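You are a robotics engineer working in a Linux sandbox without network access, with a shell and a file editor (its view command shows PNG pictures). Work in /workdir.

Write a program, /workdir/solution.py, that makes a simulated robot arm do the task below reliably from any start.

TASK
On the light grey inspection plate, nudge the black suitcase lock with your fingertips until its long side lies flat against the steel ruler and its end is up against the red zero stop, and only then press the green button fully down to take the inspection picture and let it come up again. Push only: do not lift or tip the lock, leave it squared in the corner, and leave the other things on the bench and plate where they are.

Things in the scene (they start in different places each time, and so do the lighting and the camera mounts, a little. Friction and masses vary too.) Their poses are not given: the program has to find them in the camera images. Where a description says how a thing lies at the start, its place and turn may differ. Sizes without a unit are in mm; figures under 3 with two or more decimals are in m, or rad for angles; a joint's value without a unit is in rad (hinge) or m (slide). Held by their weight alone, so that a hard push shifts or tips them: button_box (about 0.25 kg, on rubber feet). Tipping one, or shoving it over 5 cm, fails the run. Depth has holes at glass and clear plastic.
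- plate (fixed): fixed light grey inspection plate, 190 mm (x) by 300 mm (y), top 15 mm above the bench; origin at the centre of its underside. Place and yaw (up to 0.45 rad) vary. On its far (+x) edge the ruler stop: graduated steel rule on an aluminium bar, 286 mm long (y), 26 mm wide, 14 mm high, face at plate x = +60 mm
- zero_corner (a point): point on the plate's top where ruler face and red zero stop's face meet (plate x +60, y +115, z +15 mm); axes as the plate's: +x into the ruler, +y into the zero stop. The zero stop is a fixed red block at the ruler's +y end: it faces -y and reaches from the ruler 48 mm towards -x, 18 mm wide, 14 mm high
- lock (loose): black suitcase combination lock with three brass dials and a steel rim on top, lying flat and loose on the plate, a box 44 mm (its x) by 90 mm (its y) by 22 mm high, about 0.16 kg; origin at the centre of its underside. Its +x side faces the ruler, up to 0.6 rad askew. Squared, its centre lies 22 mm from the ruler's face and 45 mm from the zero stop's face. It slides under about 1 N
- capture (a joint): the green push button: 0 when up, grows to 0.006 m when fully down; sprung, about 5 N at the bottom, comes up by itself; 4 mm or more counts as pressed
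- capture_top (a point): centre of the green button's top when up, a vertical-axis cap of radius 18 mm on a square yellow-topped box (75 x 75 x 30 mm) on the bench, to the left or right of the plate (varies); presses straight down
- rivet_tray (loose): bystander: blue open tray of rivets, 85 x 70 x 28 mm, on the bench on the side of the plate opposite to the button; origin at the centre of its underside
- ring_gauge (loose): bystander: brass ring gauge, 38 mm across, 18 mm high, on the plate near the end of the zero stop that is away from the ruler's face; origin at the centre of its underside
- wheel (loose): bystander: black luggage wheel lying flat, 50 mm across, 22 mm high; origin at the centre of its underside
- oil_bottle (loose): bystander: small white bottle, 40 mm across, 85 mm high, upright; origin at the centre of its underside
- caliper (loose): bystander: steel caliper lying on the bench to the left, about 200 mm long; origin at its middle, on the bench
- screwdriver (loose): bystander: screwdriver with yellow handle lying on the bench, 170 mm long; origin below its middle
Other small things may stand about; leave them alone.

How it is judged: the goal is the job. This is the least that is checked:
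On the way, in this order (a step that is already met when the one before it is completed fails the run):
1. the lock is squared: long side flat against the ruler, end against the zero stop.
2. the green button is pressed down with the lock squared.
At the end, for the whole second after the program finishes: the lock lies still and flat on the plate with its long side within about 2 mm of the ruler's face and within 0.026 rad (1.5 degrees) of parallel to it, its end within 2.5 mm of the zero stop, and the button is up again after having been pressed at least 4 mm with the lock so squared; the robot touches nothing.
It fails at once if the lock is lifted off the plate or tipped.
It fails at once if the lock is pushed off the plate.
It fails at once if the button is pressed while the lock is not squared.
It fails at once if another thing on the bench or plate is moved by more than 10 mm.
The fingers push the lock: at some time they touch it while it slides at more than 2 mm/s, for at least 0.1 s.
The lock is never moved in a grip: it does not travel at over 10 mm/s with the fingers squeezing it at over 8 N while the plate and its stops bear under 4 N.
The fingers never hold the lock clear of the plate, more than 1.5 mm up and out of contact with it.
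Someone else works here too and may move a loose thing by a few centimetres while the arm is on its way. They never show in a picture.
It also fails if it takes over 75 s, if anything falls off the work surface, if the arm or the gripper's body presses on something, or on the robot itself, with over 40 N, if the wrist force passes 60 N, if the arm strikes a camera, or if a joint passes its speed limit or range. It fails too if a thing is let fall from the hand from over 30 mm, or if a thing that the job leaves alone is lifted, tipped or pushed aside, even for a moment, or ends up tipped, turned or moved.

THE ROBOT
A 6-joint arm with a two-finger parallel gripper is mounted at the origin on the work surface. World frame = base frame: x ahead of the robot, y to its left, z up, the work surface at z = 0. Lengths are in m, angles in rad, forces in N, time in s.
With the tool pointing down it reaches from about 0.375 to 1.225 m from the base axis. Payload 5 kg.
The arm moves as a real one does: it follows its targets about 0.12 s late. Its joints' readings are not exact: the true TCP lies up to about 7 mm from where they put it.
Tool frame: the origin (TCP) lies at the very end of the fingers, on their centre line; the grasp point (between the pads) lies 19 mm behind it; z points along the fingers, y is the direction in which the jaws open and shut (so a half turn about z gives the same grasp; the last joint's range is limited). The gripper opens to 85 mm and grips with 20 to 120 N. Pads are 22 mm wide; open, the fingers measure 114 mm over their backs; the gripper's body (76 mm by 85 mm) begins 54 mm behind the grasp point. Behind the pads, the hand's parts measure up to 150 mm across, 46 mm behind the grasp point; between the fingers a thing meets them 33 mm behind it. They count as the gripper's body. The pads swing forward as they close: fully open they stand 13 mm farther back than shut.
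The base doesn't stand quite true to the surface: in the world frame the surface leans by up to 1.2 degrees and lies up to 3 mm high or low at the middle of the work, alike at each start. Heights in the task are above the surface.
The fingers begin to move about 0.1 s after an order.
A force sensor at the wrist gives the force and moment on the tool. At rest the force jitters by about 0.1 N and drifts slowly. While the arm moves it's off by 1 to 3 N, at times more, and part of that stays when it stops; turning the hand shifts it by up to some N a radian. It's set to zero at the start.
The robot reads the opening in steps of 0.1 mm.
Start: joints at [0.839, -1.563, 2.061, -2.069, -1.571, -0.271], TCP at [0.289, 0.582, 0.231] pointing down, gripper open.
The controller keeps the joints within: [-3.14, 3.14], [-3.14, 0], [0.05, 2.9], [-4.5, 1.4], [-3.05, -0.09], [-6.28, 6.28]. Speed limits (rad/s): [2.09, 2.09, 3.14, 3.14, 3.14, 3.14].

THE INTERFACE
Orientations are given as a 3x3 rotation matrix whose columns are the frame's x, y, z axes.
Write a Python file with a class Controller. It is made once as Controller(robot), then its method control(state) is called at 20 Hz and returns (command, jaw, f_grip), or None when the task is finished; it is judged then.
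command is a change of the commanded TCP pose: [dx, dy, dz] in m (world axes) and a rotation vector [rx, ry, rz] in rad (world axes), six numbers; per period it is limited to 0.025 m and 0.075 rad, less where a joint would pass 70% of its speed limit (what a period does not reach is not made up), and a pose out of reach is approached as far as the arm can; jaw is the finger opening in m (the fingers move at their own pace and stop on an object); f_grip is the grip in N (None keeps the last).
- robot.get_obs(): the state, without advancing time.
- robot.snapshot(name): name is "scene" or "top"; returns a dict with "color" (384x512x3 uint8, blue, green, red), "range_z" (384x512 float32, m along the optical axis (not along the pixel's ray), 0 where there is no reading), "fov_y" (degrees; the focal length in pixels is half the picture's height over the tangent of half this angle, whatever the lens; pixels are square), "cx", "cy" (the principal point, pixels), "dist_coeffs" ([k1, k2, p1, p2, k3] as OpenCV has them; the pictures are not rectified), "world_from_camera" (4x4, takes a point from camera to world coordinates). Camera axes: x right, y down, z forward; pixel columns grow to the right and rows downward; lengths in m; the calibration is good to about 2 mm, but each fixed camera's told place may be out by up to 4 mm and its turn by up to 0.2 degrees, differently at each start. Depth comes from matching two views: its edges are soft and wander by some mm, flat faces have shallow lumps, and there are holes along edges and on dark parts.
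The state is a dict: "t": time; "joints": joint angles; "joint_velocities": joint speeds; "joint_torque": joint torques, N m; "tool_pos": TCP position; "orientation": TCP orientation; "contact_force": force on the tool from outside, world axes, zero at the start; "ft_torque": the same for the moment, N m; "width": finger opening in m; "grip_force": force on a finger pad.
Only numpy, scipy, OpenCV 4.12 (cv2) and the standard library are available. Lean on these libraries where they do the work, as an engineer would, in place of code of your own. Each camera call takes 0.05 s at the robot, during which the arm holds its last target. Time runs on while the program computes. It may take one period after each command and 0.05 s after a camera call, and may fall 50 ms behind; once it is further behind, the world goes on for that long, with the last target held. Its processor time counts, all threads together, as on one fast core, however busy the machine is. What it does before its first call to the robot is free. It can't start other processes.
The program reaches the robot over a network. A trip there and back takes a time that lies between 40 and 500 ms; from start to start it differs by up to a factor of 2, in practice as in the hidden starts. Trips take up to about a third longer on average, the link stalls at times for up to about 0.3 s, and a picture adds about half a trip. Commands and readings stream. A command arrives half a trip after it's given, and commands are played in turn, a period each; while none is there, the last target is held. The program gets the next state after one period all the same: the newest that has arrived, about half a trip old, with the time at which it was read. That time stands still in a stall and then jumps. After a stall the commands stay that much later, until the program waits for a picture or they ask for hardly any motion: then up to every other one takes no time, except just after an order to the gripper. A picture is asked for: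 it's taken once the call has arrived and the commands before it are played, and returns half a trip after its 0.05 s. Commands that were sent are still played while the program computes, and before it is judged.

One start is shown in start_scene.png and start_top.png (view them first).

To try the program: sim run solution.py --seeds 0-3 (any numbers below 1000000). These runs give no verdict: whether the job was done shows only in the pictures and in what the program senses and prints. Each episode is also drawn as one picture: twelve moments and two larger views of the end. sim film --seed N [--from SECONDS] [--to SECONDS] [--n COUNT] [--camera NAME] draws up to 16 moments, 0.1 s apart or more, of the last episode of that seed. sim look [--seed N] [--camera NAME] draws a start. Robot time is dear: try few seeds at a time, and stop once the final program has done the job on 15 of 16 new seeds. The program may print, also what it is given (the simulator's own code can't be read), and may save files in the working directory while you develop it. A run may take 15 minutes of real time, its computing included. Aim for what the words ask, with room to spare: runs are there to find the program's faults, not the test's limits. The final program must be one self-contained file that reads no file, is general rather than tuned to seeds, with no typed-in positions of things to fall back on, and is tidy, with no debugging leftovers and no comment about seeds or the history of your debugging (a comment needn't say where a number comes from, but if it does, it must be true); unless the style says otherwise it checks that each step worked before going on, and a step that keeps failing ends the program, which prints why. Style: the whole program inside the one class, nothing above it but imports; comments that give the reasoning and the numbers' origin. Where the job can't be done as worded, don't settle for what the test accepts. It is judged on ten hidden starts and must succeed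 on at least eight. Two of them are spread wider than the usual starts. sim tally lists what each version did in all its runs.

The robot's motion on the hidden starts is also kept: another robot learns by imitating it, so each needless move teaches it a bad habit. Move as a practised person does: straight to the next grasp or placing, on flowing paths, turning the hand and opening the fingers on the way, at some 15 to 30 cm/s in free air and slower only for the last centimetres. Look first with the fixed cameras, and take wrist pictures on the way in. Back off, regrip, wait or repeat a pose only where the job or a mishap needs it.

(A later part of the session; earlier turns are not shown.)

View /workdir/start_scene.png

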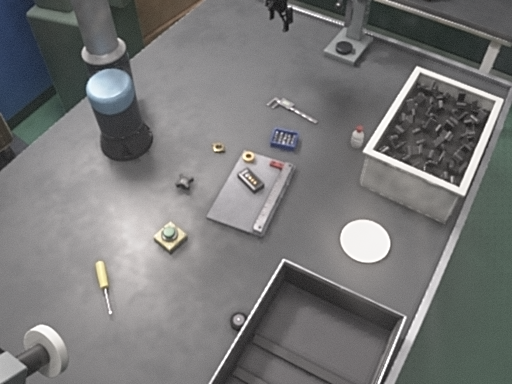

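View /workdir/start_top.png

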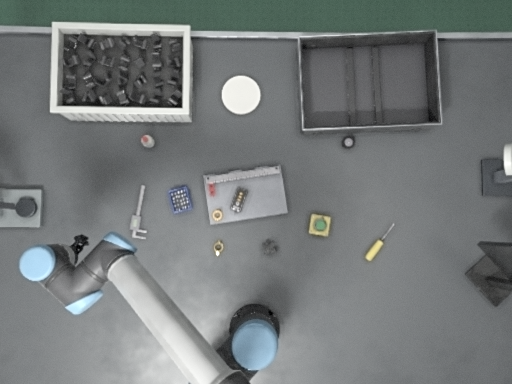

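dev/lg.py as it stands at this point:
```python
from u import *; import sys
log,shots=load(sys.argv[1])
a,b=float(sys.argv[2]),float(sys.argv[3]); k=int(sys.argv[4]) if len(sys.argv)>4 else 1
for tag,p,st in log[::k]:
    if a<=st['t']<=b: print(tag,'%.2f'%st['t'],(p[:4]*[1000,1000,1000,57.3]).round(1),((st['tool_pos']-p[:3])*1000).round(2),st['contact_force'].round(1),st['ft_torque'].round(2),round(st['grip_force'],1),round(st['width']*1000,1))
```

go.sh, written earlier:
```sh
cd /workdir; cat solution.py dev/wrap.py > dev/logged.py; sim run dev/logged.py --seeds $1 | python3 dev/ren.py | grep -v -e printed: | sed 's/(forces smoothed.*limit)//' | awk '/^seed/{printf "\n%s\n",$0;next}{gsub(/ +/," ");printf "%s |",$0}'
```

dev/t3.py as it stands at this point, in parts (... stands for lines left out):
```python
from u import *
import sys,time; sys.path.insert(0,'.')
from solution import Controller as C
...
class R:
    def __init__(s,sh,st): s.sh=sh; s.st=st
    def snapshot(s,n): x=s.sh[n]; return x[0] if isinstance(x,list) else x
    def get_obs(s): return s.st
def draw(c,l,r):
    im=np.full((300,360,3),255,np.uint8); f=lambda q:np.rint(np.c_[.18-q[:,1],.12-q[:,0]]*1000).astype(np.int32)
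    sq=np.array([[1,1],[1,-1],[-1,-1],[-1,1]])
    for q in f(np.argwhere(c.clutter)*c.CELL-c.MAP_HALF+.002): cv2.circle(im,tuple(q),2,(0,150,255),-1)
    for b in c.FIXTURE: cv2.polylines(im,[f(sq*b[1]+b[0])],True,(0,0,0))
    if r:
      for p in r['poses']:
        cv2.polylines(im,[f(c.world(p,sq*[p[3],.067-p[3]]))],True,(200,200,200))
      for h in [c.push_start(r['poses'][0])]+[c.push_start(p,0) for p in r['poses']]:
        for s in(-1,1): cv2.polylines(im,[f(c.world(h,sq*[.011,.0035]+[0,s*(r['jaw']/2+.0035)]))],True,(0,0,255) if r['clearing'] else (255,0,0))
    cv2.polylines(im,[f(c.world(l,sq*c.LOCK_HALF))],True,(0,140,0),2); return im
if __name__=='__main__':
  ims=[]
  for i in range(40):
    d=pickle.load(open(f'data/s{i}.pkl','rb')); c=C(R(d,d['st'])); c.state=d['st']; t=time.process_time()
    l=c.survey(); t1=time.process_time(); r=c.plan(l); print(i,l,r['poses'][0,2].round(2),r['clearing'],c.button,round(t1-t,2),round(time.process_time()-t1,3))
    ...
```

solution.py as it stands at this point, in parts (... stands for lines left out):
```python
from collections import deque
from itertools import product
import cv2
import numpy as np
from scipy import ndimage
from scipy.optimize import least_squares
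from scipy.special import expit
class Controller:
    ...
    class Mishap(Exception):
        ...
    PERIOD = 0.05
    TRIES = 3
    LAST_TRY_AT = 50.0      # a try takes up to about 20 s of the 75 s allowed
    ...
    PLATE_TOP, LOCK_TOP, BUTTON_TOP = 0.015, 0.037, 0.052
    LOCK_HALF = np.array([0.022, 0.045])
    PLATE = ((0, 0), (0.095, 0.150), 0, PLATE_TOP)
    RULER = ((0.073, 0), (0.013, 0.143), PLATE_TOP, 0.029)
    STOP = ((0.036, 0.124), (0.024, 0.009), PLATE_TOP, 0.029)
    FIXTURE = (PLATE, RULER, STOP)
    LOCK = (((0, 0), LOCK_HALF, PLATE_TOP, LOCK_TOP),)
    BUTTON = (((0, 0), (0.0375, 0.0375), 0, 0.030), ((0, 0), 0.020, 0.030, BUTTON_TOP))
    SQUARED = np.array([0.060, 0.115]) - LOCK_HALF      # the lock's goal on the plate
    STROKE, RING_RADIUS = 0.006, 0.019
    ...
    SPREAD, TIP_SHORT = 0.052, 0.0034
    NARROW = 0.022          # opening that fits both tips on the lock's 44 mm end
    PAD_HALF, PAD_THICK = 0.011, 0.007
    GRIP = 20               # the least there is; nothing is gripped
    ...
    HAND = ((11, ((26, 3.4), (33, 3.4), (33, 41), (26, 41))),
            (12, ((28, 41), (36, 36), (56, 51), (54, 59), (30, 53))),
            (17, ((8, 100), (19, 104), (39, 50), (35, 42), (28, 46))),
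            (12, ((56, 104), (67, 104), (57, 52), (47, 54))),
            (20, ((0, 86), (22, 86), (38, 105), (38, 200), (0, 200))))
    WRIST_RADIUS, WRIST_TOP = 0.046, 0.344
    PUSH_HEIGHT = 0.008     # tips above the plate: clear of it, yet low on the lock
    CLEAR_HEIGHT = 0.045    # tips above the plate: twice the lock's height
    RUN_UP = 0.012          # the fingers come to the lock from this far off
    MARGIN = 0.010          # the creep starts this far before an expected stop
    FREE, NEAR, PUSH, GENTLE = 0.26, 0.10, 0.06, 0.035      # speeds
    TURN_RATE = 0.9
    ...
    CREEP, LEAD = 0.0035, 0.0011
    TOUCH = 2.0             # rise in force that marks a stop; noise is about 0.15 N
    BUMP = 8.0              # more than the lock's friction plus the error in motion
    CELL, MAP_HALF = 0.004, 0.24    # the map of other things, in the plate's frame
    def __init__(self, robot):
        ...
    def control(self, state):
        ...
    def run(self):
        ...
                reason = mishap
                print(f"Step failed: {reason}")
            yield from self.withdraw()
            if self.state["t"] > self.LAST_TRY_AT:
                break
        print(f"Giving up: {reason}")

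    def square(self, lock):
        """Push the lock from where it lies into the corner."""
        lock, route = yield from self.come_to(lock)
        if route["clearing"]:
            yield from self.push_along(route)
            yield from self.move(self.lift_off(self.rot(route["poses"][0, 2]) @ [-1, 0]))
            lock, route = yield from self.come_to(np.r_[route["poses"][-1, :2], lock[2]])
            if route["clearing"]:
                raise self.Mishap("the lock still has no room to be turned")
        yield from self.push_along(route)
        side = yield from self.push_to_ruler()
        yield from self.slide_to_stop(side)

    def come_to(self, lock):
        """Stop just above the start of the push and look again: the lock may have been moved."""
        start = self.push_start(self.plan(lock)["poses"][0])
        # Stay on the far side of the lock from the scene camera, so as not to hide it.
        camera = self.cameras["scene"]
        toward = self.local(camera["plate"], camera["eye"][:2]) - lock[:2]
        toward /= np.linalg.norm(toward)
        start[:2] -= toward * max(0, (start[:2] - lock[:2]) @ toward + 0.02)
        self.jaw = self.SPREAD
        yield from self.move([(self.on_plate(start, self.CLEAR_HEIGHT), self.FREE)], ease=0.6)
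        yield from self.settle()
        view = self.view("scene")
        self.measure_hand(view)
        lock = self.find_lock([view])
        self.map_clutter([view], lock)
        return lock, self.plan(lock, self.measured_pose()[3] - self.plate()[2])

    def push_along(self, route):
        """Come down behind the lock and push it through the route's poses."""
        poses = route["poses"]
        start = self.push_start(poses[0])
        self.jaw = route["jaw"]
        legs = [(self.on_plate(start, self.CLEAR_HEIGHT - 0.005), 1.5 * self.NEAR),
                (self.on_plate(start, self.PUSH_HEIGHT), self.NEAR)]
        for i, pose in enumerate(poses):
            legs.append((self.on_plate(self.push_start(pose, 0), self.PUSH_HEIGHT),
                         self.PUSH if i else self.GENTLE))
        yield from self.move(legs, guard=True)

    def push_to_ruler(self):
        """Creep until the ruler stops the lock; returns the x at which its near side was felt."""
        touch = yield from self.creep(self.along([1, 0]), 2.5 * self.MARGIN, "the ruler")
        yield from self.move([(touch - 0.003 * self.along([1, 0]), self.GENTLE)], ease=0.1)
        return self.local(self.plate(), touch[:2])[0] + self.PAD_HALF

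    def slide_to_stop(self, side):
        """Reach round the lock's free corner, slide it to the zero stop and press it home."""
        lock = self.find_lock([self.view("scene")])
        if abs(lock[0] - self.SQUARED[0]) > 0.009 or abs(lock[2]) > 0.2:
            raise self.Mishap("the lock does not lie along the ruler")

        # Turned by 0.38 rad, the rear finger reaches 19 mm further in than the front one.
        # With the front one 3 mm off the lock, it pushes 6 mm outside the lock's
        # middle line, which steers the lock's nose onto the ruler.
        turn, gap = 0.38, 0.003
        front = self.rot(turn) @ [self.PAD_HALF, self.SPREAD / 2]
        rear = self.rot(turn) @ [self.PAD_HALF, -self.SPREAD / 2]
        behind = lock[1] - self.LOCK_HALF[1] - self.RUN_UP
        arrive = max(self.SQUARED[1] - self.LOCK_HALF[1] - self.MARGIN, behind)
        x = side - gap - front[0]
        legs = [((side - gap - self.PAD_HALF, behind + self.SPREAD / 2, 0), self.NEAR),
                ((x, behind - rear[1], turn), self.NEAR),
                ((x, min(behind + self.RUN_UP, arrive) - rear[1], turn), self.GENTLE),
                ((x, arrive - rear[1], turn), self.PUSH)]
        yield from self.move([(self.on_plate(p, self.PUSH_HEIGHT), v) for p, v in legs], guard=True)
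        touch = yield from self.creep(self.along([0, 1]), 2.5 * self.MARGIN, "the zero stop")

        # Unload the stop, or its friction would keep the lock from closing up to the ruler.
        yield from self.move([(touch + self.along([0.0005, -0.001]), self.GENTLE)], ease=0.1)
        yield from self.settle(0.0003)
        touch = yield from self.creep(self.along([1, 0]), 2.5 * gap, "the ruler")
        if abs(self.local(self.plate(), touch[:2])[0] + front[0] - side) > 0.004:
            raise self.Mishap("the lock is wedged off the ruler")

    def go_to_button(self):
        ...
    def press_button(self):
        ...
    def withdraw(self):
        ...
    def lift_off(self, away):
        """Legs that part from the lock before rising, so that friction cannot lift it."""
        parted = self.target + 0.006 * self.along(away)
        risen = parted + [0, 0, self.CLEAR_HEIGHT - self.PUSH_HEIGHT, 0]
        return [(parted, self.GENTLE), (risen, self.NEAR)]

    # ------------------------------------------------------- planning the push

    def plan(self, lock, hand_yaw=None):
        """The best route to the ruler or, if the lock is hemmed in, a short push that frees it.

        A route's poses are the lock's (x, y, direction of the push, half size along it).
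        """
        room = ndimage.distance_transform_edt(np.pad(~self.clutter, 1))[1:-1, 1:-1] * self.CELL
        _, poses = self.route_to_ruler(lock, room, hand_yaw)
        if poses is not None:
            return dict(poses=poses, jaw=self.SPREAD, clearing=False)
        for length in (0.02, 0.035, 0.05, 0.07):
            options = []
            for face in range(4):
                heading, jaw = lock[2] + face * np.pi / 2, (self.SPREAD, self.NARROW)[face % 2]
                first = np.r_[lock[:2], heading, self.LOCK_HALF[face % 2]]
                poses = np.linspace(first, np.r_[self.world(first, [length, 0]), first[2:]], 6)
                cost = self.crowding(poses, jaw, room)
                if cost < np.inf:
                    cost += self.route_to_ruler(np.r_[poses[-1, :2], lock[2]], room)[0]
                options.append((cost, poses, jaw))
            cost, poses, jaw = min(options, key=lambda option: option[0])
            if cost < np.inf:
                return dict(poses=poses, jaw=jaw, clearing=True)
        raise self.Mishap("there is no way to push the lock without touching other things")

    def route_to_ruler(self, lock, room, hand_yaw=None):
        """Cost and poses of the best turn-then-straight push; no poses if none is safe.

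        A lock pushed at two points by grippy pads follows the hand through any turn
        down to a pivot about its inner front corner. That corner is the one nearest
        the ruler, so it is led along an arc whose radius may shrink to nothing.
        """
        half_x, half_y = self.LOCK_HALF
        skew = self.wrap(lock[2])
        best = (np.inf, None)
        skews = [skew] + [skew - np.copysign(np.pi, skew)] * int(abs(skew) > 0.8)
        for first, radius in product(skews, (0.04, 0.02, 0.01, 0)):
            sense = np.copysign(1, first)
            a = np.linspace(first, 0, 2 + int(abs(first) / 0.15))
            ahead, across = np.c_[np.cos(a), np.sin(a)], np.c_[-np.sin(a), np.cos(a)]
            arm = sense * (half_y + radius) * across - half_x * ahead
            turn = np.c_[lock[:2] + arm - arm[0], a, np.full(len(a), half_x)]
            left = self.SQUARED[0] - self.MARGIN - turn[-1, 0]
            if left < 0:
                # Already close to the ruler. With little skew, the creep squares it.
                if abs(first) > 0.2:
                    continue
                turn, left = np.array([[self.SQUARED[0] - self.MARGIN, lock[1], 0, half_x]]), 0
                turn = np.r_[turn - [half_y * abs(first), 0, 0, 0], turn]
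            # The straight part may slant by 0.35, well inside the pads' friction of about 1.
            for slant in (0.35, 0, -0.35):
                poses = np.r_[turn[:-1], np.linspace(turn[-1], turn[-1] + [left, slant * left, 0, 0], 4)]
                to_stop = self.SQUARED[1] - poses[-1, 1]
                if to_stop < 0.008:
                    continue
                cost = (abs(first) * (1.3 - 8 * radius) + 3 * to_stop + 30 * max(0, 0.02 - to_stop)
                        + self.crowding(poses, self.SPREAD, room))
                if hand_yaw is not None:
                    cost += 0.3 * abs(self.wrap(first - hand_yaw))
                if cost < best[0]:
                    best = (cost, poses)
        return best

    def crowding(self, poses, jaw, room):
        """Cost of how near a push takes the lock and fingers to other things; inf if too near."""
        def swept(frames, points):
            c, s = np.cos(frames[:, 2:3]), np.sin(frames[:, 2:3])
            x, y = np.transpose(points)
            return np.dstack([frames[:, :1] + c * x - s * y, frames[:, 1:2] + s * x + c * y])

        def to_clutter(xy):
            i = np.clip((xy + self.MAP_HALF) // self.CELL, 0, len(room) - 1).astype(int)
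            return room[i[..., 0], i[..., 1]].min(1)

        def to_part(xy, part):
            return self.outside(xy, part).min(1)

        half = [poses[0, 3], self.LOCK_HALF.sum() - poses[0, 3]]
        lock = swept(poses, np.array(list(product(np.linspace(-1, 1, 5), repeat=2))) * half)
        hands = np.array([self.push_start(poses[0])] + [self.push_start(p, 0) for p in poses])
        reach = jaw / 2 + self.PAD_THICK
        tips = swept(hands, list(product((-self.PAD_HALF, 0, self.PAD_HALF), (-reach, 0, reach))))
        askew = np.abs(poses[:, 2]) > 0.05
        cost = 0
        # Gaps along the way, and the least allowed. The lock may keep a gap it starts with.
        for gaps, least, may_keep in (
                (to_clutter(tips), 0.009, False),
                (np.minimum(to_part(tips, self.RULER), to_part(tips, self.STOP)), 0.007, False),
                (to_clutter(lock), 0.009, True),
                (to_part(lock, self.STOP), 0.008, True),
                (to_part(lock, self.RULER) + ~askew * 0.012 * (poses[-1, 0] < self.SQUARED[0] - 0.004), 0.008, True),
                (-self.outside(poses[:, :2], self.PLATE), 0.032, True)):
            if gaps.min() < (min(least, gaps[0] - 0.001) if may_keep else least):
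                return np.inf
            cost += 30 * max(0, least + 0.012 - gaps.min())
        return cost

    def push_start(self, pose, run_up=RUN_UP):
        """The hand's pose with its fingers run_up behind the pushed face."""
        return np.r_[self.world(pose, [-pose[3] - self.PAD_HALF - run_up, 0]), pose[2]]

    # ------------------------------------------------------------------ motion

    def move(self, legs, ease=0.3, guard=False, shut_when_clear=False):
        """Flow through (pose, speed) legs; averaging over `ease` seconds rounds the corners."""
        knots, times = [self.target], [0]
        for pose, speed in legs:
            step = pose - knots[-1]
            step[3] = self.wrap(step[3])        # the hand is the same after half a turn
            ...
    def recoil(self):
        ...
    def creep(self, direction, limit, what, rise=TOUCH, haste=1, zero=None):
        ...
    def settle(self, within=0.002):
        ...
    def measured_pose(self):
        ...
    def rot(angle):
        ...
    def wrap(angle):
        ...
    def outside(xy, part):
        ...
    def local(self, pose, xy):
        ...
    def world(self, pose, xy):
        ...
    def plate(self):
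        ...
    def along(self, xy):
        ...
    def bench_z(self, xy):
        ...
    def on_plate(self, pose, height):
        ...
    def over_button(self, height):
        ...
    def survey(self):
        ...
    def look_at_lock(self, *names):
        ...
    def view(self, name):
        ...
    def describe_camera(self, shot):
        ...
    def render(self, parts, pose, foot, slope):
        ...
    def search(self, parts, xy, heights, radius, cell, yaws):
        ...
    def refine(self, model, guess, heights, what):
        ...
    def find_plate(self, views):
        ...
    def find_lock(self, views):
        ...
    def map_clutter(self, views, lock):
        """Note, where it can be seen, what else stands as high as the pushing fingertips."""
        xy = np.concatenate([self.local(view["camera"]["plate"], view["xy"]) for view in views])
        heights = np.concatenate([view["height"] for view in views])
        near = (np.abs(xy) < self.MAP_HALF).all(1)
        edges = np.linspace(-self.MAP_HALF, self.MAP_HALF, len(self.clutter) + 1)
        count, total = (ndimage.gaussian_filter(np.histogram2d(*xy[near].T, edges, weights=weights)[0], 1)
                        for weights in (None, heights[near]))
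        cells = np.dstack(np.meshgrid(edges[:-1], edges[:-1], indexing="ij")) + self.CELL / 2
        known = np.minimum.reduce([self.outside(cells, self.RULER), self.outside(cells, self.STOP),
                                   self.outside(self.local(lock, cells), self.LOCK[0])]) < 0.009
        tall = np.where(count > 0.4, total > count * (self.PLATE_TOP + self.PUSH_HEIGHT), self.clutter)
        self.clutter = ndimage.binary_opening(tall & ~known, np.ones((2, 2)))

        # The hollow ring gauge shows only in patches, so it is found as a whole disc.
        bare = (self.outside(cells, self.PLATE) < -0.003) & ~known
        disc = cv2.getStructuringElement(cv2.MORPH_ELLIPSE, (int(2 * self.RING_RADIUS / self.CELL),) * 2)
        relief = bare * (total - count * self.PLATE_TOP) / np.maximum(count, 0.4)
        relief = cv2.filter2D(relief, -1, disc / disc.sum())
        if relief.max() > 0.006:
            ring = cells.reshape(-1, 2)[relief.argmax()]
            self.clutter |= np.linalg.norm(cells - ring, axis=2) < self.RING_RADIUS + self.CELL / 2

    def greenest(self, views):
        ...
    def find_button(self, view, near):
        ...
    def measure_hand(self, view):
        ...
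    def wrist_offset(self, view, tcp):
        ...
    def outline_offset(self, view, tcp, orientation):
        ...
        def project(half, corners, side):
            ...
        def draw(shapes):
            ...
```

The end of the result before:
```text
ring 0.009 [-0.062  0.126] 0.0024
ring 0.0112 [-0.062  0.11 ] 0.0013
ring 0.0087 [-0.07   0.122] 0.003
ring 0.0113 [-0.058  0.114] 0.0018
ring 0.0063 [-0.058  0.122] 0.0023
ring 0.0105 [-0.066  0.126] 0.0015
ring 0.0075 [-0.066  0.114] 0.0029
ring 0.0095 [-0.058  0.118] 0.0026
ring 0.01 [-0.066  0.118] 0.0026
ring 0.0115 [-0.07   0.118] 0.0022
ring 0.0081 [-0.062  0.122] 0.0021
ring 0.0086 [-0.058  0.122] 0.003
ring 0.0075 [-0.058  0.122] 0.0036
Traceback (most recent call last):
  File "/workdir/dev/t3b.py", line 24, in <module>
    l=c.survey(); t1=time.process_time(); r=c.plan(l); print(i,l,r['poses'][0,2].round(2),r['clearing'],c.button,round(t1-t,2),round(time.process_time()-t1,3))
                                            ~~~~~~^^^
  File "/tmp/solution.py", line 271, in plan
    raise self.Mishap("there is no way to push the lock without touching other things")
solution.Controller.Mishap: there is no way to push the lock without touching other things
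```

```bash
cd /workdir; python3 - <<'E'
s=open('solution.py').read()
a=s.index("    def plan("); b=s.index("    # ------------------------------------------------------------------ motion")
s=s[:a]+'''    def plan(self, lock, hand_yaw=None):
        """The best push to the ruler or, if the lock is hemmed in, a short one that frees it."""
        room = ndimage.distance_transform_edt(np.pad(~self.clutter, 1))[1:-1, 1:-1] * self.CELL
        pushes = self.pushes_to_ruler(lock, room)
        for length in (0.02, 0.035, 0.055):
            pushes = pushes or self.freeing_pushes(lock, length, room)
        if not pushes:
            raise self.Mishap("there is no way to push the lock without touching other things")
        if hand_yaw is None:
            return min(pushes, key=lambda push: push["cost"])
        return min(pushes, key=lambda push: push["cost"] + 0.3 * abs(self.wrap(push["hand"][0, 2] - hand_yaw)))

    def pushes_to_ruler(self, lock, room):
        """All safe pushes that turn the lock parallel and then take it straight up to the ruler.

        A lock pushed at two points by grippy pads follows the hand through any turn
        down to a pivot about its inner front corner. That corner is the one nearest
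        the ruler, so it is led along an arc whose radius may shrink to nothing.
        """
        half_x, half_y = self.LOCK_HALF
        skew, goal_x = self.wrap(lock[2]), self.SQUARED[0] - self.MARGIN
        # A lock lying well across may also be turned the long way round, from its other side.
        headings = [skew, skew - np.copysign(np.pi, skew)] if abs(skew) > 0.8 else [skew]
        pushes = []
        for heading, radius in product(headings, (0.04, 0.02, 0.01, 0)):
            yaw = np.linspace(heading, 0, 2 + int(abs(heading) / 0.15))
            ahead, across = np.c_[np.cos(yaw), np.sin(yaw)], np.c_[-np.sin(yaw), np.cos(yaw)]
            arm = np.copysign(half_y + radius, heading) * across - half_x * ahead
            turn = np.c_[lock[:2] + arm - arm[0], yaw]
            left = goal_x - turn[-1, 0]
            if left < 0:
                # All but at the ruler already: stop short, and let the creep finish the turn.
                if radius > 0 or abs(heading) > 0.2:
                    continue
                turn[:, 0] += left
                left = 0
            # The straight part may slant by 0.35, well inside the pads' friction of about 1.
            for slant in (0.35, 0, -0.35):
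                poses = np.r_[turn[:-1], np.linspace(turn[-1], turn[-1] + [left, slant * left, 0], 4)]
                to_stop = self.SQUARED[1] - poses[-1, 1]
                if to_stop < (0.008 if lock[0] < goal_x - 0.01 else -0.003):
                    continue
                # Prefer little turning, wide arcs and a short slide, but not a near miss of the stop.
                cost = abs(heading) * (1.3 - 8 * radius) + 3 * to_stop + 30 * max(0, 0.02 - to_stop)
                # Beside the ring gauge, draw in the +y finger (unless it is the one that
                # does the turning) or shorten the run-up.
                stances = [(self.SPREAD, 0), (0.030, -0.011)] if heading < 0.15 else [(self.SPREAD, 0)]
                for rank, (run_up, (jaw, shift)) in enumerate(product((self.RUN_UP, 0.007), stances)):
                    push = self.make_push(poses, self.LOCK_HALF, jaw, shift, run_up, room)
                    if push:
                        pushes.append(dict(push, cost=push["cost"] + cost + 0.2 * rank, freed=None))
                        if push["cost"] < 0.2:
                            break
        return pushes

    def freeing_pushes(self, lock, length, room):
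        """Straight pushes on any face after which a push to the ruler is possible."""
        pushes = []
        for face, slant in product(range(4), (0, 0.5, -0.5)):
            half, jaw = (self.LOCK_HALF[::-1], self.NARROW) if face % 2 else (self.LOCK_HALF, self.SPREAD)
            first = lock + [0, 0, face * np.pi / 2]
            freed = np.r_[self.world(first, [length, slant * length]), lock[2]]
            poses = np.linspace(first, first + freed - lock, 6)
            push = (self.make_push(poses, half, jaw, 0, self.RUN_UP, room)
                    or self.make_push(poses, half, self.NARROW, 0, 0.007, room))
            if push and (then := self.pushes_to_ruler(freed, room)):
                cost = push["cost"] + 0.2 * abs(slant) + min(later["cost"] for later in then)
                pushes.append(dict(push, cost=cost, freed=freed))
        return pushes

    def make_push(self, poses, half, jaw, shift, run_up, room):
        """The hand's path for a path of the lock, costed by its narrowest gaps; None if unsafe.

        Each pose's x axis is the way the fingers face; half holds the lock's half sizes in its axes.
        """
        def swept(frames, points):
            c, s = np.cos(frames[:, 2:]), np.sin(frames[:, 2:])
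            x, y = np.transpose(points)
            return np.dstack([frames[:, :1] + c * x - s * y, frames[:, 1:2] + s * x + c * y])

        def to_clutter(xy):
            i = np.clip((xy + self.MAP_HALF) // self.CELL, 0, len(room) - 1).astype(int)
            return room[i[..., 0], i[..., 1]].min(1)

        def to_stops(xy):
            return np.minimum(self.outside(xy, self.RULER), self.outside(xy, self.STOP)).min(1)

        frames = np.vstack([np.r_[self.world(poses[0], [-run_up, 0]), poses[0, 2]], poses])
        hand = np.c_[swept(frames, [(-half[0] - self.PAD_HALF, shift)])[:, 0], frames[:, 2]]
        grid = np.mgrid[-1:1:5j, -1:1:5j].reshape(2, -1).T
        lock, tips = swept(poses, grid * half), swept(hand, grid * [self.PAD_HALF, jaw / 2 + self.PAD_THICK])
        cost = 0
        # The least gaps are about three times the cameras' error. The lock may keep a smaller
        # one that it starts with, and its middle stays well inside the plate.
        for gaps, least, may_keep in ((to_clutter(tips), 0.007, False), (to_stops(tips), 0.007, False),
                                      (to_clutter(lock), 0.008, True), (to_stops(lock), 0.006, True),
                                      (-self.outside(poses[:, :2], self.PLATE), 0.032, True)):
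            if gaps.min() < (min(least, gaps[0] - 0.001) if may_keep else least):
                return None
            cost += 30 * max(0, least + 0.012 - gaps.min())
        return dict(hand=hand, jaw=jaw, cost=cost)

'''+s[b:]
a=s.index("    def square("); b=s.index("    def push_to_ruler(")
s=s[:a]+'''    def square(self, lock):
        """Push the lock from where it lies into the corner."""
        for _ in range(self.TRIES):
            push = yield from self.come_to(lock)
            yield from self.push_along(push)
            lock = push["freed"]
            if lock is None:
                side = yield from self.feel_ruler()
                yield from self.slide_to_stop(side)
                return
            yield from self.move(self.lift_off(-self.rot(push["hand"][0, 2])[:, 0]))
        raise self.Mishap("the lock still has no room to be turned")

    def come_to(self, lock):
        """Stop just above the start of the push and plan afresh: the lock may have been moved."""
        start = self.plan(lock)["hand"][0]
        # Stay on the far side of the lock from the scene camera, so as not to hide it.
        camera = self.cameras["scene"]
        toward = self.local(camera["plate"], camera["eye"][:2]) - lock[:2]
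        toward /= np.linalg.norm(toward)
        start[:2] -= toward * max(0, (start[:2] - lock[:2]) @ toward + 0.02)
        self.jaw = self.SPREAD
        yield from self.move([(self.on_plate(start, self.CLEAR_HEIGHT), self.FREE)], ease=0.6)
        yield from self.settle()
        view = self.view("scene")
        self.measure_hand(view)
        lock = self.find_lock([view])
        self.map_clutter([view], lock)
        return self.plan(lock, self.target[3] - self.plate()[2])

    def push_along(self, push):
        """Come down behind the lock, meet it gently and follow the planned path."""
        start, meet, *rest = (self.on_plate(pose, self.PUSH_HEIGHT) for pose in push["hand"])
        above = self.on_plate(push["hand"][0], self.CLEAR_HEIGHT - 0.008)
        self.jaw = push["jaw"]
        yield from self.move([(above, 1.5 * self.NEAR), (start, self.NEAR), (meet, self.GENTLE)]
                             + [(pose, self.PUSH) for pose in rest], guard=True)

'''+s[b:].replace("def push_to_ruler(","def feel_ruler(",1)
s=s.replace('''self.GENTLE)], ease=0.1)
        return self.local''','''self.GENTLE)], ease=0.1)
        self.jaw = self.SPREAD
        return self.local''')
s=s.replace("relief.max() > 0.006","relief.max() > 0.0045")
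open('solution.py','w').write(s)
t=open('dev/t3.py').read()
a=t.index("      for p in r['poses']:"); b=t.index("        for s in(-1,1)")
t=t[:a]+"      for h in r['hand']:\n"+t[b:]
t=t.replace("r['clearing']","(r['freed'] is not None)").replace("r['poses'][0,2].round(2)","r['hand'][0,2].round(2),r['jaw']")
open('dev/t3.py','w').write(t)
E
OMP_NUM_THREADS=1 python3 dev/t3.py | grep -v '0.052 False'; bash dev/go.sh 0
```

```text
12 [-0.0133  0.0423 -0.5431] -0.54 0.03 False [ 0.4016 -0.2466] 0.21 0.007
[-3.9525  3.9108  1.3604] [-0.0326 -0.0167 -0.1536] 0.038521433999999743
[-3.546   3.6386  1.8938] [-0.0346 -0.019  -0.1893] 0.03861031400000137
[-2.872   3.5277  1.7856] [-0.0314 -0.0186 -0.1322] 0.037534853999998674
[-3.9073  3.2391  1.7696] [-0.0309 -0.0179 -0.1163] 0.03622733199999928
[-5.114   2.6031  1.0366] [-0.0317 -0.0153 -0.1222] 0.03711597300000058
[-4.3713  3.5682  1.7153] [-0.0307 -0.0172 -0.1232] 0.037580382999999884
[-2.7036  3.8973  4.5968] [ 0.0391 -0.0146  0.0348] 0.037033051999999955
[-6.0321  2.6107  2.2107] [ 0.0366 -0.0159 -0.0354] 0.03735451400000045
[-6.3678  2.0358  3.0768] [0.0398 0.0668 0.0081] 0.036515271999999044

seed 0: ran (24.87 s, 0.4 s of it while the program computed)
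 peaks : {'wrist_N': 19.05, 'joint_speed': 0.37} | 0.0 lock [-33.7 -16.1 -8.2] | hand [-3.5 2.3 3.7] | 3.7 lock [-31.3 -15.7 -6.1] | 8.7 the ruler after 7.8 | 8.9 lock [36.5 -2.7 -0.1] | 15.3 the zero stop after 11.7 | 16.9 the ruler after 2.7 | 19.4 lock [38.9 72. -2.6] | button moved [-0.2 -0.8] | 21.5 the button after 6.8 | 22.6 the button's end stop after 1.4 | Done: the lock is squared and the button was pressed and let go. |
seed 0 drawn, picture: /workdir/pics/film_46_0.png
1 run |
Traceback (most recent call last):
  File "/workdir/dev/t3.py", line 29, in <module>
    c.robot=R(*s); c.state=s[1]; t=time.process_time(); v=c.view('scene'); c.measure_hand(v); l=c.find_lock([v]); c.map_clutter([v],l); print(c.hand_error*1000,l,time.process_time()-t)
                                                                           ~~~~~~~~~~~~~~^^^
  File "/workdir/solution.py", line 637, in measure_hand
    self.hand_error = tcp + self.outline_offset(view, tcp, state["orientation"]) - state["tool_pos"]
                            ~~~~~~~~~~~~~~~~~~~^^^^^^^^^^^^^^^^^^^^^^^^^^^^^^^^^
  File "/workdir/solution.py", line 689, in outline_offset
    raise self.Mishap("the fingers are not in the picture where the joints put them")
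solution.Controller.Mishap: the fingers are not in the picture where the joints put them
```

View /workdir/pics/film_46_0.png

```bash
cd /workdir; sed -i 's/S\[1:11\]/S[1:10]/' dev/t3.py; python3 dev/lg.py data/r0.pkl 3 30 3; wc -l solution.py
```

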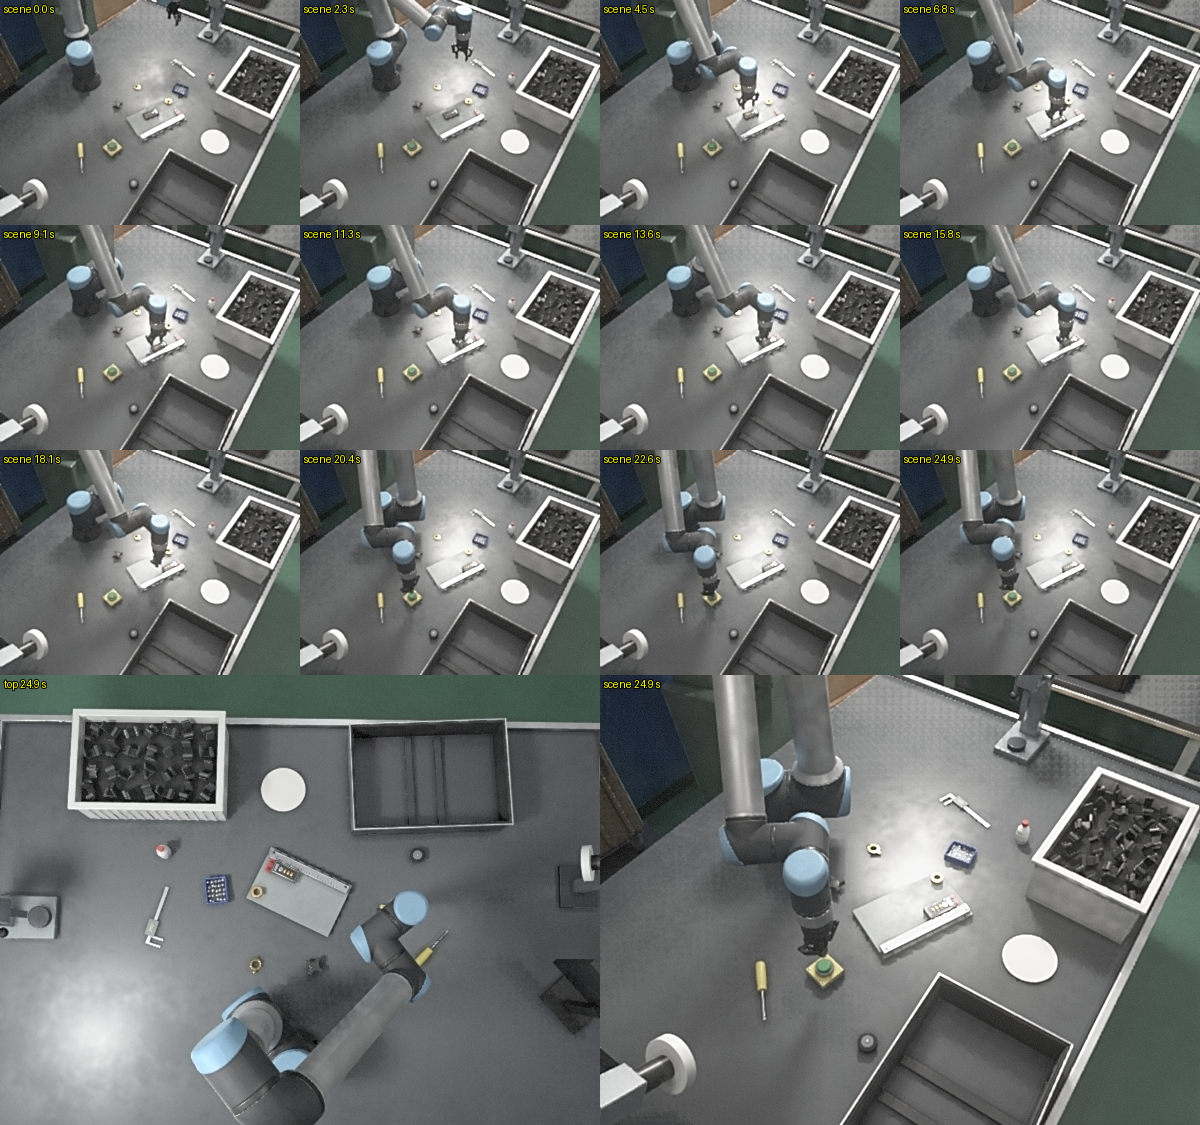

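```text
come_to/move 3.06 [461.7  67.1  76.5 140.3] [-23.34  70.72  21.24] [-3.2 -1.2  1.4] [-0.06  0.12  0.02] 0.0 52.0
come_to/move 3.22 [471.2  38.7  68.  144.6] [-20.28  61.59  18.5 ] [-4.2 -3.   0.8] [-0.06  0.13 -0.01] 0.0 52.0
come_to/move 3.37 [475.8  25.   63.8 146.6] [-13.38  40.86  12.28] [-3.8 -3.4 -0.3] [-0.14  0.11  0.01] 0.0 52.0
come_to/move 3.52 [476.6  22.5  63.1 147. ] [-5.3  16.34  4.91] [-3.  -2.4 -1. ] [-0.22  0.09 -0.  ] 0.0 52.0
come_to/settle 3.66 [476.6  22.5  63.1 147. ] [-1.16  3.59  1.13] [-4.1 -3.2 -0.6] [-0.21  0.09 -0.02] 0.0 52.0
push_along/move 4.10 [478.5  20.9  58.2 147.7] [-1.92  1.64  4.95] [-4.1 -2.3 -0. ] [-0.11  0.14  0.  ] 0.0 52.0
push_along/move 4.25 [481.5  18.3  42.9 149. ] [-4.72  4.07 19.79] [-4.  -2.3  0.6] [-0.05  0.13 -0.01] 0.0 52.0
push_along/move 4.40 [481.9  18.1  28.6 149. ] [-2.79  2.46 28.08] [-4.7 -1.9  0.8] [-0.08  0.14 -0.01] 0.0 52.0
push_along/move 4.55 [484.6  16.5  22.5 149. ] [-3.14  2.05 20.46] [-3.1 -1.7 -0.5] [-0.1   0.12 -0.01] 0.0 52.0
push_along/move 4.70 [489.   13.7  22.3 149. ] [-7.02  4.25  6.9 ] [-4.4 -2.9 -0.3] [-0.07  0.17 -0.01] 0.0 52.0
push_along/move 4.85 [493.5   9.   22.2 151. ] [-8.88  7.38  0.87] [-4.1 -2.7 -0.5] [-0.07  0.15 -0.  ] 0.0 52.0
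push_along/move 5.01 [499.    3.2  22.1 154.6] [-9.8  10.28  0.16] [-3.9 -2.5  0.1] [-0.07  0.2  -0.01] 0.1 52.0
push_along/move 5.16 [507.5   1.5  22.1 155.1] [-13.75   6.93   0.09] [-5.6 -2.8 -0.9] [ 0.    0.26 -0.02] 0.2 52.0
push_along/move 5.30 [516.4   0.7  22.1 155.1] [-17.19   2.96   0.03] [-4.3 -3.1 -0.4] [-0.1   0.28 -0.02] 0.2 52.0
push_along/move 5.46 [525.4  -0.2  22.1 155.1] [-17.45   1.81   0.01] [-5.  -3.  -0.1] [-0.1   0.24 -0.  ] 0.2 52.0
push_along/move 5.60 [534.3  -1.1  22.  155.1] [-17.98   1.77   0.01] [-4.8 -2.7 -0.1] [-0.09  0.25 -0.  ] 0.2 52.0
push_along/move 5.76 [543.3  -2.   22.  155.1] [-17.46   1.71   0.01] [-4.4 -3.2 -0.1] [-0.09  0.23 -0.01] 0.2 52.0
push_along/move 5.90 [549.6  -2.6  22.  155.1] [-15.3   1.5  -0. ] [-4.5 -3.6  0.2] [-0.09  0.23 -0.01] 0.2 52.0
creep/creep 6.05 [550.5  -2.7  22.  155.1] [-7.39  0.78 -0.01] [-4.4 -2.7 -0.2] [-0.09  0.22 -0.02] 0.2 52.0
creep/creep 6.21 [550.9  -2.9  22.  155.1] [-1.77  0.38  0.01] [-4.3 -3.  -0.2] [-0.12  0.17 -0.01] 0.2 52.0
creep/creep 6.35 [551.4  -3.1  22.  155.1] [-1.01  0.43 -0.02] [-4.6 -2.6  0.6] [-0.08  0.25 -0.01] 0.3 52.0
creep/creep 6.50 [551.9  -3.4  22.  155.1] [-0.97  0.43 -0.02] [-4.6 -2.5  0.3] [-0.07  0.25  0.  ] 0.3 52.0
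creep/creep 6.65 [552.3  -3.6  22.  155.1] [-0.99  0.43 -0.02] [-4.5 -2.6  0.1] [-0.07  0.27 -0.01] 0.2 52.0
creep/creep 6.80 [552.8  -3.8  22.  155.1] [-1.    0.46 -0.03] [-4.7 -2.5  0.2] [-0.06  0.26 -0.02] 0.2 52.0
creep/creep 6.96 [553.3  -4.   22.  155.1] [-0.98  0.45 -0.03] [-4.7 -2.4  0.1] [-0.03  0.26 -0.01] 0.2 52.0
creep/creep 7.10 [553.7  -4.2  22.  155.1] [-0.97  0.45 -0.03] [-4.6 -2.2  0.1] [-0.04  0.26 -0.01] 0.2 52.0
creep/creep 7.26 [554.2  -4.5  22.  155.1] [-0.97  0.45 -0.04] [-4.7 -2.3 -0.1] [-0.05  0.25 -0.01] 0.2 52.0
creep/creep 7.41 [554.7  -4.7  22.  155.1] [-0.97  0.45 -0.04] [-4.7 -2.4 -0.1] [-0.04  0.24 -0.03] 0.2 52.0
creep/creep 7.56 [555.2  -4.9  22.  155.1] [-0.98  0.45 -0.04] [-4.3 -2.5 -0.3] [-0.06  0.23 -0.02] 0.2 52.0
creep/creep 7.71 [555.6  -5.1  22.  155.1] [-0.98  0.45 -0.04] [-4.4 -2.3 -0.4] [-0.06  0.24 -0.02] 0.2 52.0
creep/creep 7.85 [556.1  -5.3  22.  155.1] [-1.    0.46 -0.05] [-4.3 -2.4 -0.4] [-0.06  0.22 -0.  ] 0.2 52.0
creep/creep 8.01 [556.6  -5.5  22.  155.1] [-0.99  0.46 -0.05] [-4.4 -2.5 -0.4] [-0.07  0.24 -0.01] 0.2 52.0
creep/creep 8.15 [557.   -5.7  22.  155.1] [-0.97  0.45 -0.05] [-4.4 -2.4 -0.4] [-0.07  0.22 -0.  ] 0.2 52.0
creep/creep 8.31 [557.5  -6.   22.  155.1] [-0.96  0.44 -0.05] [-4.5 -2.6 -0.3] [-0.06  0.24 -0.01] 0.2 52.0
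creep/creep 8.46 [557.9  -6.2  22.  155.1] [-0.98  0.45 -0.05] [-4.5 -2.4 -0.3] [-0.05  0.24 -0.01] 0.2 52.0
creep/creep 8.61 [558.4  -6.4  22.  155.1] [-1.    0.46 -0.06] [-5.6 -2.5 -0.1] [0.01 0.53 0.03] 0.7 52.0
feel_ruler/move 8.76 [555.2  -4.9  22.  155.1] [ 2.31 -1.08 -0.16] [-12.3  -0.4   7.9] [0.65 2.33 0.18] 4.3 52.0
slide_to_stop/move 9.14 [554.1  -6.   22.  155.1] [0.73 1.22 0.01] [-4.2 -2.7  0.2] [-0.12  0.15 -0.  ] 0.0 52.0
slide_to_stop/move 9.28 [549.4 -16.   21.8 155.1] [ 5.25 11.29  0.18] [-4.1 -2.8  0. ] [-0.11  0.13 -0.02] 0.0 52.0
slide_to_stop/move 9.43 [543.6 -29.1  21.6 155.5] [10.01 22.    0.37] [-3.8 -1.9  0.4] [-0.03  0.09 -0.  ] 0.0 52.0
slide_to_stop/move 9.58 [542.5 -36.6  21.5 160.2] [ 6.4  19.49  0.32] [-3.6 -2.5  0.1] [-0.09  0.12 -0.01] 0.0 52.0
slide_to_stop/move 9.72 [544.9 -40.2  21.4 167.9] [-0.5  12.88  0.2 ] [-4.5 -2.9 -0.7] [-0.14  0.16 -0.01] 0.0 52.0
slide_to_stop/move 9.88 [547.4 -42.9  21.4 174.9] [-4.6   7.27  0.1 ] [-4.7 -3.6 -0.1] [-0.15  0.17 -0.02] 0.0 52.0
slide_to_stop/move 10.03 [549.7 -40.3  21.4 176.9] [-4.96  0.54  0.02] [-3.9 -2.  -1. ] [-0.13  0.14 -0.03] 0.0 52.0
slide_to_stop/move 10.18 [551.9 -35.4  21.5 176.9] [-4.92 -6.87 -0.09] [-4.3 -3.5  0. ] [-0.19  0.15 -0.01] 0.0 52.0
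slide_to_stop/move 10.32 [555.  -28.9  21.6 176.9] [ -5.65 -11.85  -0.17] [-3.8 -4.3  0.1] [-0.18  0.14 -0.03] 0.0 52.0
slide_to_stop/move 10.48 [558.7 -20.8  21.7 176.9] [ -7.02 -15.14  -0.23] [-3.7 -4.2  0.1] [-0.17  0.14 -0.02] 0.0 52.0
slide_to_stop/move 10.63 [562.5 -12.6  21.8 176.9] [ -7.86 -16.97  -0.26] [-3.6 -5.3  0.1] [-0.22  0.15 -0.02] 0.1 52.0
slide_to_stop/move 10.78 [566.3  -4.4  22.  176.9] [ -7.99 -17.25  -0.26] [-5.1 -5.1 -0. ] [-0.27  0.18 -0.04] 0.2 52.0
slide_to_stop/move 10.93 [570.1   3.7  22.1 176.9] [ -8.   -17.26  -0.27] [-4.1 -5.1 -0.7] [-0.24  0.19 -0.04] 0.2 52.0
slide_to_stop/move 11.08 [573.9  11.9  22.2 176.9] [ -8.02 -17.25  -0.28] [-4.3 -4.9 -1. ] [-0.25  0.18 -0.04] 0.2 52.0
slide_to_stop/move 11.24 [577.5  19.8  22.3 176.9] [ -7.68 -16.52  -0.28] [-4.4 -4.1 -0.6] [-0.23  0.19 -0.04] 0.2 52.0
slide_to_stop/move 11.39 [579.2  23.4  22.4 176.9] [ -5.6  -12.01  -0.21] [-4.4 -4.6 -0.4] [-0.23  0.18 -0.04] 0.2 52.0
creep/creep 11.54 [579.4  23.9  22.4 176.9] [-2.24 -4.79 -0.09] [-4.  -4.5 -0.9] [-0.18  0.15 -0.02] 0.2 52.0
creep/creep 11.68 [579.6  24.4  22.4 176.9] [-0.71 -1.47 -0.03] [-4.1 -4.5  0.1] [-0.2   0.15 -0.03] 0.2 52.0
creep/creep 11.83 [579.8  24.7  22.4 176.9] [-0.47 -0.94 -0.03] [-4.3 -4.5 -0.3] [-0.24  0.19 -0.03] 0.2 52.0
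creep/creep 11.98 [580.   25.2  22.4 176.9] [-0.46 -0.93 -0.02] [-3.9 -4.5 -0.3] [-0.23  0.21 -0.04] 0.2 52.0
creep/creep 12.13 [580.2  25.7  22.4 176.9] [-0.49 -0.98 -0.02] [-4.1 -4.6 -0.4] [-0.23  0.2  -0.03] 0.2 52.0
creep/creep 12.29 [580.4  26.1  22.4 176.9] [-0.46 -0.94 -0.02] [-4.3 -4.4 -0.3] [-0.24  0.18 -0.03] 0.2 52.0
creep/creep 12.44 [580.7  26.6  22.4 176.9] [-0.47 -0.95 -0.02] [-4.4 -4.2 -0.1] [-0.25  0.2  -0.03] 0.2 52.0
creep/creep 12.57 [580.9  27.   22.4 176.9] [-0.48 -0.99 -0.02] [-4.1 -4.3 -0.1] [-0.26  0.19 -0.03] 0.2 52.0
creep/creep 12.74 [581.1  27.5  22.4 176.9] [-0.46 -0.94 -0.02] [-4.2 -4.5 -0. ] [-0.27  0.19 -0.03] 0.2 52.0
creep/creep 12.89 [581.3  28.   22.4 176.9] [-0.47 -0.98 -0.02] [-4.3 -4.5 -0.1] [-0.26  0.2  -0.02] 0.2 52.0
creep/creep 13.03 [581.5  28.4  22.4 176.9] [-0.48 -0.99 -0.02] [-4.1 -4.7 -0.2] [-0.26  0.19 -0.02] 0.2 52.0
creep/creep 13.19 [581.7  28.9  22.4 176.9] [-0.46 -0.95 -0.01] [-4.1 -4.4 -0. ] [-0.27  0.17 -0.04] 0.2 52.0
creep/creep 13.32 [581.9  29.3  22.4 176.9] [-0.47 -0.99 -0.01] [-4.2 -4.7 -0.1] [-0.26  0.2  -0.04] 0.2 52.0
creep/creep 13.49 [582.1  29.8  22.4 176.9] [-0.46 -0.95 -0.01] [-4.6 -4.4 -0. ] [-0.25  0.18 -0.03] 0.2 52.0
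creep/creep 13.63 [582.4  30.2  22.4 176.9] [-0.47 -0.99 -0.01] [-4.4 -4.5  0. ] [-0.27  0.19 -0.04] 0.2 52.0
creep/creep 13.78 [582.6  30.7  22.4 176.9] [-0.46 -0.98 -0.01] [-4.3 -4.5  0.1] [-0.28  0.18 -0.02] 0.2 52.0
creep/creep 13.93 [582.8  31.2  22.4 176.9] [-0.47 -1.   -0.01] [-4.4 -4.4  0.2] [-0.27  0.19 -0.05] 0.2 52.0
creep/creep 14.09 [583.   31.6  22.4 176.9] [-0.47 -0.99 -0.01] [-4.5 -4.4  0.2] [-0.28  0.2  -0.06] 0.2 52.0
creep/creep 14.23 [583.2  32.1  22.4 176.9] [-0.45 -0.97 -0.01] [-4.5 -4.5  0.2] [-0.27  0.19 -0.02] 0.2 52.0
creep/creep 14.39 [583.4  32.5  22.4 176.9] [-0.44 -0.95 -0.01] [-4.4 -4.5  0.1] [-0.29  0.19 -0.04] 0.2 52.0
creep/creep 14.53 [583.6  33.   22.4 176.9] [-0.46 -0.99 -0.  ] [-4.2 -4.5  0.4] [-0.29  0.2  -0.02] 0.2 52.0
creep/creep 14.68 [583.9  33.5  22.4 176.9] [-0.46 -1.   -0.  ] [-4.4 -4.5  0.1] [-0.3   0.2  -0.03] 0.2 52.0
creep/creep 14.84 [584.1  33.9  22.4 176.9] [-0.45 -0.98  0.  ] [-4.5 -4.6  0. ] [-0.27  0.2  -0.02] 0.2 52.0
creep/creep 14.99 [584.3  34.4  22.4 176.9] [-0.45 -0.99  0.  ] [-4.3 -4.6  0.2] [-0.29  0.2  -0.05] 0.3 52.0
creep/creep 15.12 [584.5  34.8  22.4 176.9] [-0.46 -1.    0.  ] [-4.6 -4.6  0.3] [-0.29  0.21 -0.03] 0.3 52.0
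creep/creep 15.28 [584.2  34.2  22.4 176.9] [0.04 0.06 0.  ] [-5.3 -6.9  0.6] [-0.88  0.46 -0.08] 1.4 52.0
slide_to_stop/settle 15.44 [584.2  33.   22.4 176.9] [ 0.17  1.45 -0.01] [ -7.2 -11.    1.3] [-2.04  0.97 -0.16] 3.7 52.0
slide_to_stop/settle 15.59 [584.2  33.   22.4 176.9] [ 0.05  0.94 -0.01] [-4.8 -5.6  0.5] [-0.51  0.35 -0.05] 0.7 52.0
creep/creep 15.74 [584.5  32.9  22.4 176.9] [-0.31  0.26  0.  ] [-3.7 -4.1  0. ] [-0.17  0.14 -0.02] 0.0 52.0
creep/creep 15.89 [585.   32.7  22.4 176.9] [-0.79  0.37  0.  ] [-3.8 -4.1 -0. ] [-0.14  0.12 -0.01] 0.0 52.0
creep/creep 16.03 [585.5  32.4  22.4 176.9] [-0.99  0.46 -0.  ] [-3.8 -4.1  0. ] [-0.15  0.1  -0.03] 0.0 52.0
creep/creep 16.18 [585.9  32.2  22.4 176.9] [-0.98  0.45  0.  ] [-4.1 -4.1  0. ] [-0.15  0.12 -0.04] 0.0 52.0
creep/creep 16.33 [586.4  32.   22.4 176.9] [-0.98  0.46 -0.  ] [-4.1 -4.   0.1] [-0.14  0.13 -0.03] 0.0 52.0
creep/creep 16.49 [586.8  31.8  22.4 176.9] [-0.87  0.41 -0.  ] [-4. -4. -0.] [-0.15  0.13 -0.04] 0.0 52.0
creep/creep 16.64 [587.2  31.6  22.4 176.9] [-0.89  0.41 -0.  ] [-4.1 -3.8  0.1] [-0.15  0.13 -0.02] 0.0 52.0
creep/creep 16.78 [587.7  31.4  22.4 176.9] [-1.    0.46 -0.03] [-5.3 -3.5  0.4] [-0.02  0.43 -0.  ] 0.6 52.0
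go_to_button/move 16.93 [586.5  31.8  22.4 176.9] [ 0.4  -0.04 -0.14] [-8.3 -2.3  3. ] [0.41 1.35 0.11] 2.4 52.0
go_to_button/move 17.08 [584.5  31.1  22.4 176.9] [ 2.42  0.72 -0.22] [-8.9 -2.3  4.5] [0.47 1.47 0.1 ] 2.7 52.0
go_to_button/move 17.23 [580.7  29.7  24.3 176.9] [ 5.75  2.1  -1.96] [-4.1 -3.9  0.1] [-0.05  0.14 -0.03] 0.1 52.0
go_to_button/move 17.38 [578.8  29.   33.6 176.9] [  5.95   2.16 -11.17] [-3.8 -4.3 -0.4] [-0.15  0.11 -0.02] 0.0 52.0
go_to_button/move 17.54 [578.3  27.9  47.8 176.9] [  2.75   1.99 -23.5 ] [-4.1 -3.8 -1.1] [-0.18  0.14 -0.03] 0.0 52.0
go_to_button/move 17.68 [574.   14.5  58.8 176.9] [  5.05  14.69 -26.79] [-5.  -3.5 -0.5] [-0.17  0.14 -0.01] 0.0 52.0
go_to_button/move 17.84 [563.6 -17.2  64.3 176.9] [ 14.63  44.8  -18.22] [-3.5 -2.8  0.2] [-0.04  0.11 -0.02] 0.0 52.0
go_to_button/move 17.98 [551.6 -54.   68.4 176.9] [ 23.1   70.35 -11.36] [-4.9 -1.8  0.3] [ 0.02  0.08 -0.04] 0.0 40.0
go_to_button/move 18.14 [539.6 -90.9  72.3 176.9] [25.23 76.9  -8.63] [-5.8 -3.9 -0. ] [-0.09  0.11 -0.02] 0.0 16.2
go_to_button/move 18.29 [ 527.6 -127.8   76.3  176.9] [25.64 77.67 -8.34] [-3.3 -4.4  0.5] [-0.14  0.12 -0.01] 0.0 0.0
go_to_button/move 18.43 [ 515.6 -164.7   80.3  176.9] [26.28 79.79 -8.6 ] [-5.  -3.6  0.5] [-0.18  0.13 -0.02] 0.0 0.0
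go_to_button/move 18.58 [ 503.6 -201.6   84.3  176.9] [26.28 79.81 -8.61] [-4.7 -3.2  0.4] [-0.17  0.13 -0.  ] 0.0 0.0
go_to_button/move 18.73 [ 491.6 -238.5   88.3  176.9] [26.29 79.83 -8.62] [-4.  -3.9  0.7] [-0.14  0.13 -0.02] 0.0 0.0
go_to_button/move 18.89 [ 480.  -274.    92.1  176.9] [25.2  76.48 -8.26] [-3.5 -3.5  0.1] [-0.16  0.14 -0.03] 0.0 0.0
go_to_button/move 19.03 [ 472.9 -295.9   94.5  176.9] [20.99 63.55 -6.86] [-4.7 -3.8  0.2] [-0.19  0.14 -0.  ] 0.0 0.0
go_to_button/move 19.19 [ 471.6 -299.9   94.9  176.9] [10.16 30.29 -3.25] [-5.4 -4.6  0.8] [-0.29  0.18 -0.02] 0.0 0.0
go_to_button/settle 19.34 [ 471.6 -299.9   94.9  176.9] [ 2.52  7.07 -0.71] [-4.6 -5.7 -1.2] [-0.35  0.2  -0.02] 0.0 0.0
press_button/move 19.99 [ 471.5 -300.2   91.   176.9] [0.04 0.21 3.9 ] [-3.7 -3.7  0.1] [-0.13  0.11 -0.03] 0.0 0.0
press_button/move 20.14 [ 471.4 -300.7   77.4  176.9] [ 0.18  0.7  17.19] [-3.8 -4.1  0.4] [-0.15  0.12 -0.02] 0.0 0.0
press_button/move 20.28 [ 471.4 -300.8   63.8  176.9] [ 0.26  0.38 25.77] [-4.  -4.5  1.1] [-0.15  0.13 -0.02] 0.0 0.0
press_button/move 20.44 [ 471.4 -300.8   59.9  176.9] [ 0.07  0.04 16.05] [-4.  -3.4  0.5] [-0.16  0.13 -0.02] 0.0 0.0
creep/creep 20.59 [ 471.4 -300.8   58.9  176.9] [-0.07  0.07  5.32] [-3.4 -4.  -0.8] [-0.17  0.13 -0.02] 0.0 0.0
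creep/creep 20.73 [ 471.4 -300.8   57.3  176.9] [-0.1   0.1   2.93] [-4.2 -3.8 -0.3] [-0.17  0.14 -0.01] 0.0 0.0
creep/creep 20.90 [ 471.4 -300.8   55.7  176.9] [-0.    0.01  3.04] [-4.  -4.1 -0.1] [-0.15  0.15 -0.03] 0.0 0.0
creep/creep 21.03 [ 471.4 -300.8   54.1  176.9] [-0.   -0.    3.24] [-4.2 -3.9  0.1] [-0.15  0.14 -0.04] 0.0 0.0
creep/creep 21.19 [ 471.4 -300.8   52.6  176.9] [-0.    0.    3.15] [-3.9 -4.1  0.4] [-0.17  0.15 -0.02] 0.0 0.0
creep/creep 21.35 [ 471.4 -300.8   51.   176.9] [-0.    0.    3.06] [-4.1 -4.   0.3] [-0.15  0.13 -0.02] 0.0 0.0
run/press_button 21.50 [ 471.4 -300.8   49.4  176.9] [ 0.01 -0.01  3.08] [-4.5 -3.3  1.5] [-0.01  0.26 -0.03] 0.7 0.0
run/press_button 21.65 [ 471.4 -300.8   48.1  176.9] [ 0.02 -0.01  2.86] [-4.8 -2.6  2.4] [ 0.14  0.38 -0.02] 1.2 0.0
creep/creep 21.80 [ 471.4 -300.8   47.6  176.9] [ 0.02 -0.01  1.82] [-5.  -2.4  3.4] [ 0.24  0.51 -0.04] 1.6 0.0
creep/creep 21.94 [ 471.4 -300.8   47.   176.9] [ 0.01 -0.    1.21] [-5.2 -2.2  4.3] [ 0.31  0.53 -0.02] 2.0 0.0
creep/creep 22.10 [ 471.4 -300.8   46.6  176.9] [ 0.02 -0.    1.03] [-5.6 -2.2  4.8] [ 0.37  0.61 -0.01] 2.1 0.0
creep/creep 22.15 [ 471.4 -300.8   46.3  176.9] [ 0.02 -0.    1.1 ] [-5.7 -2.   4.4] [ 0.38  0.61 -0.03] 2.2 0.0
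creep/creep 22.40 [ 471.4 -300.8   46.2  176.9] [ 0.02 -0.    0.57] [-5.8 -1.8  5. ] [ 0.43  0.66 -0.03] 2.4 0.0
creep/creep 22.54 [ 471.4 -300.8   46.7  176.9] [ 0.04 -0.03 -0.06] [-6.8 -0.7  8.8] [ 0.85  1.03 -0.02] 4.4 0.0
run/press_button 22.70 [ 471.4 -300.8   48.   176.9] [ 0.09 -0.08 -1.58] [-8.9  1.5 14.6] [ 1.43  1.61 -0.03] 7.2 0.0
run/press_button 22.84 [ 471.4 -300.8   55.4  176.9] [ 0.04 -0.01 -8.7 ] [-6.7 -0.7  6.4] [ 0.78  1.03 -0.02] 3.2 0.0
run/press_button 23.00 [ 471.4 -300.8   74.3  176.9] [ -0.01   0.03 -25.36] [-5.4 -2.9  3.2] [ 0.22  0.44 -0.02] 1.7 0.0
run/press_button 23.14 [ 471.4 -300.8   95.3  176.9] [ -0.11   0.11 -38.88] [-4.4 -3.6 -0.7] [-0.16  0.15 -0.01] 0.0 0.0
run/press_button 23.28 [ 471.4 -300.8  102.9  176.9] [ -0.06   0.05 -29.59] [-4.6 -4.5 -0.3] [-0.15  0.14 -0.02] 0.0 0.0
run 23.44 [ 471.4 -300.8  103.1  176.9] [ 0.16 -0.17 -8.85] [-4.3 -3.4  1. ] [-0.17  0.11 -0.02] 0.0 0.0
691 solution.py
```

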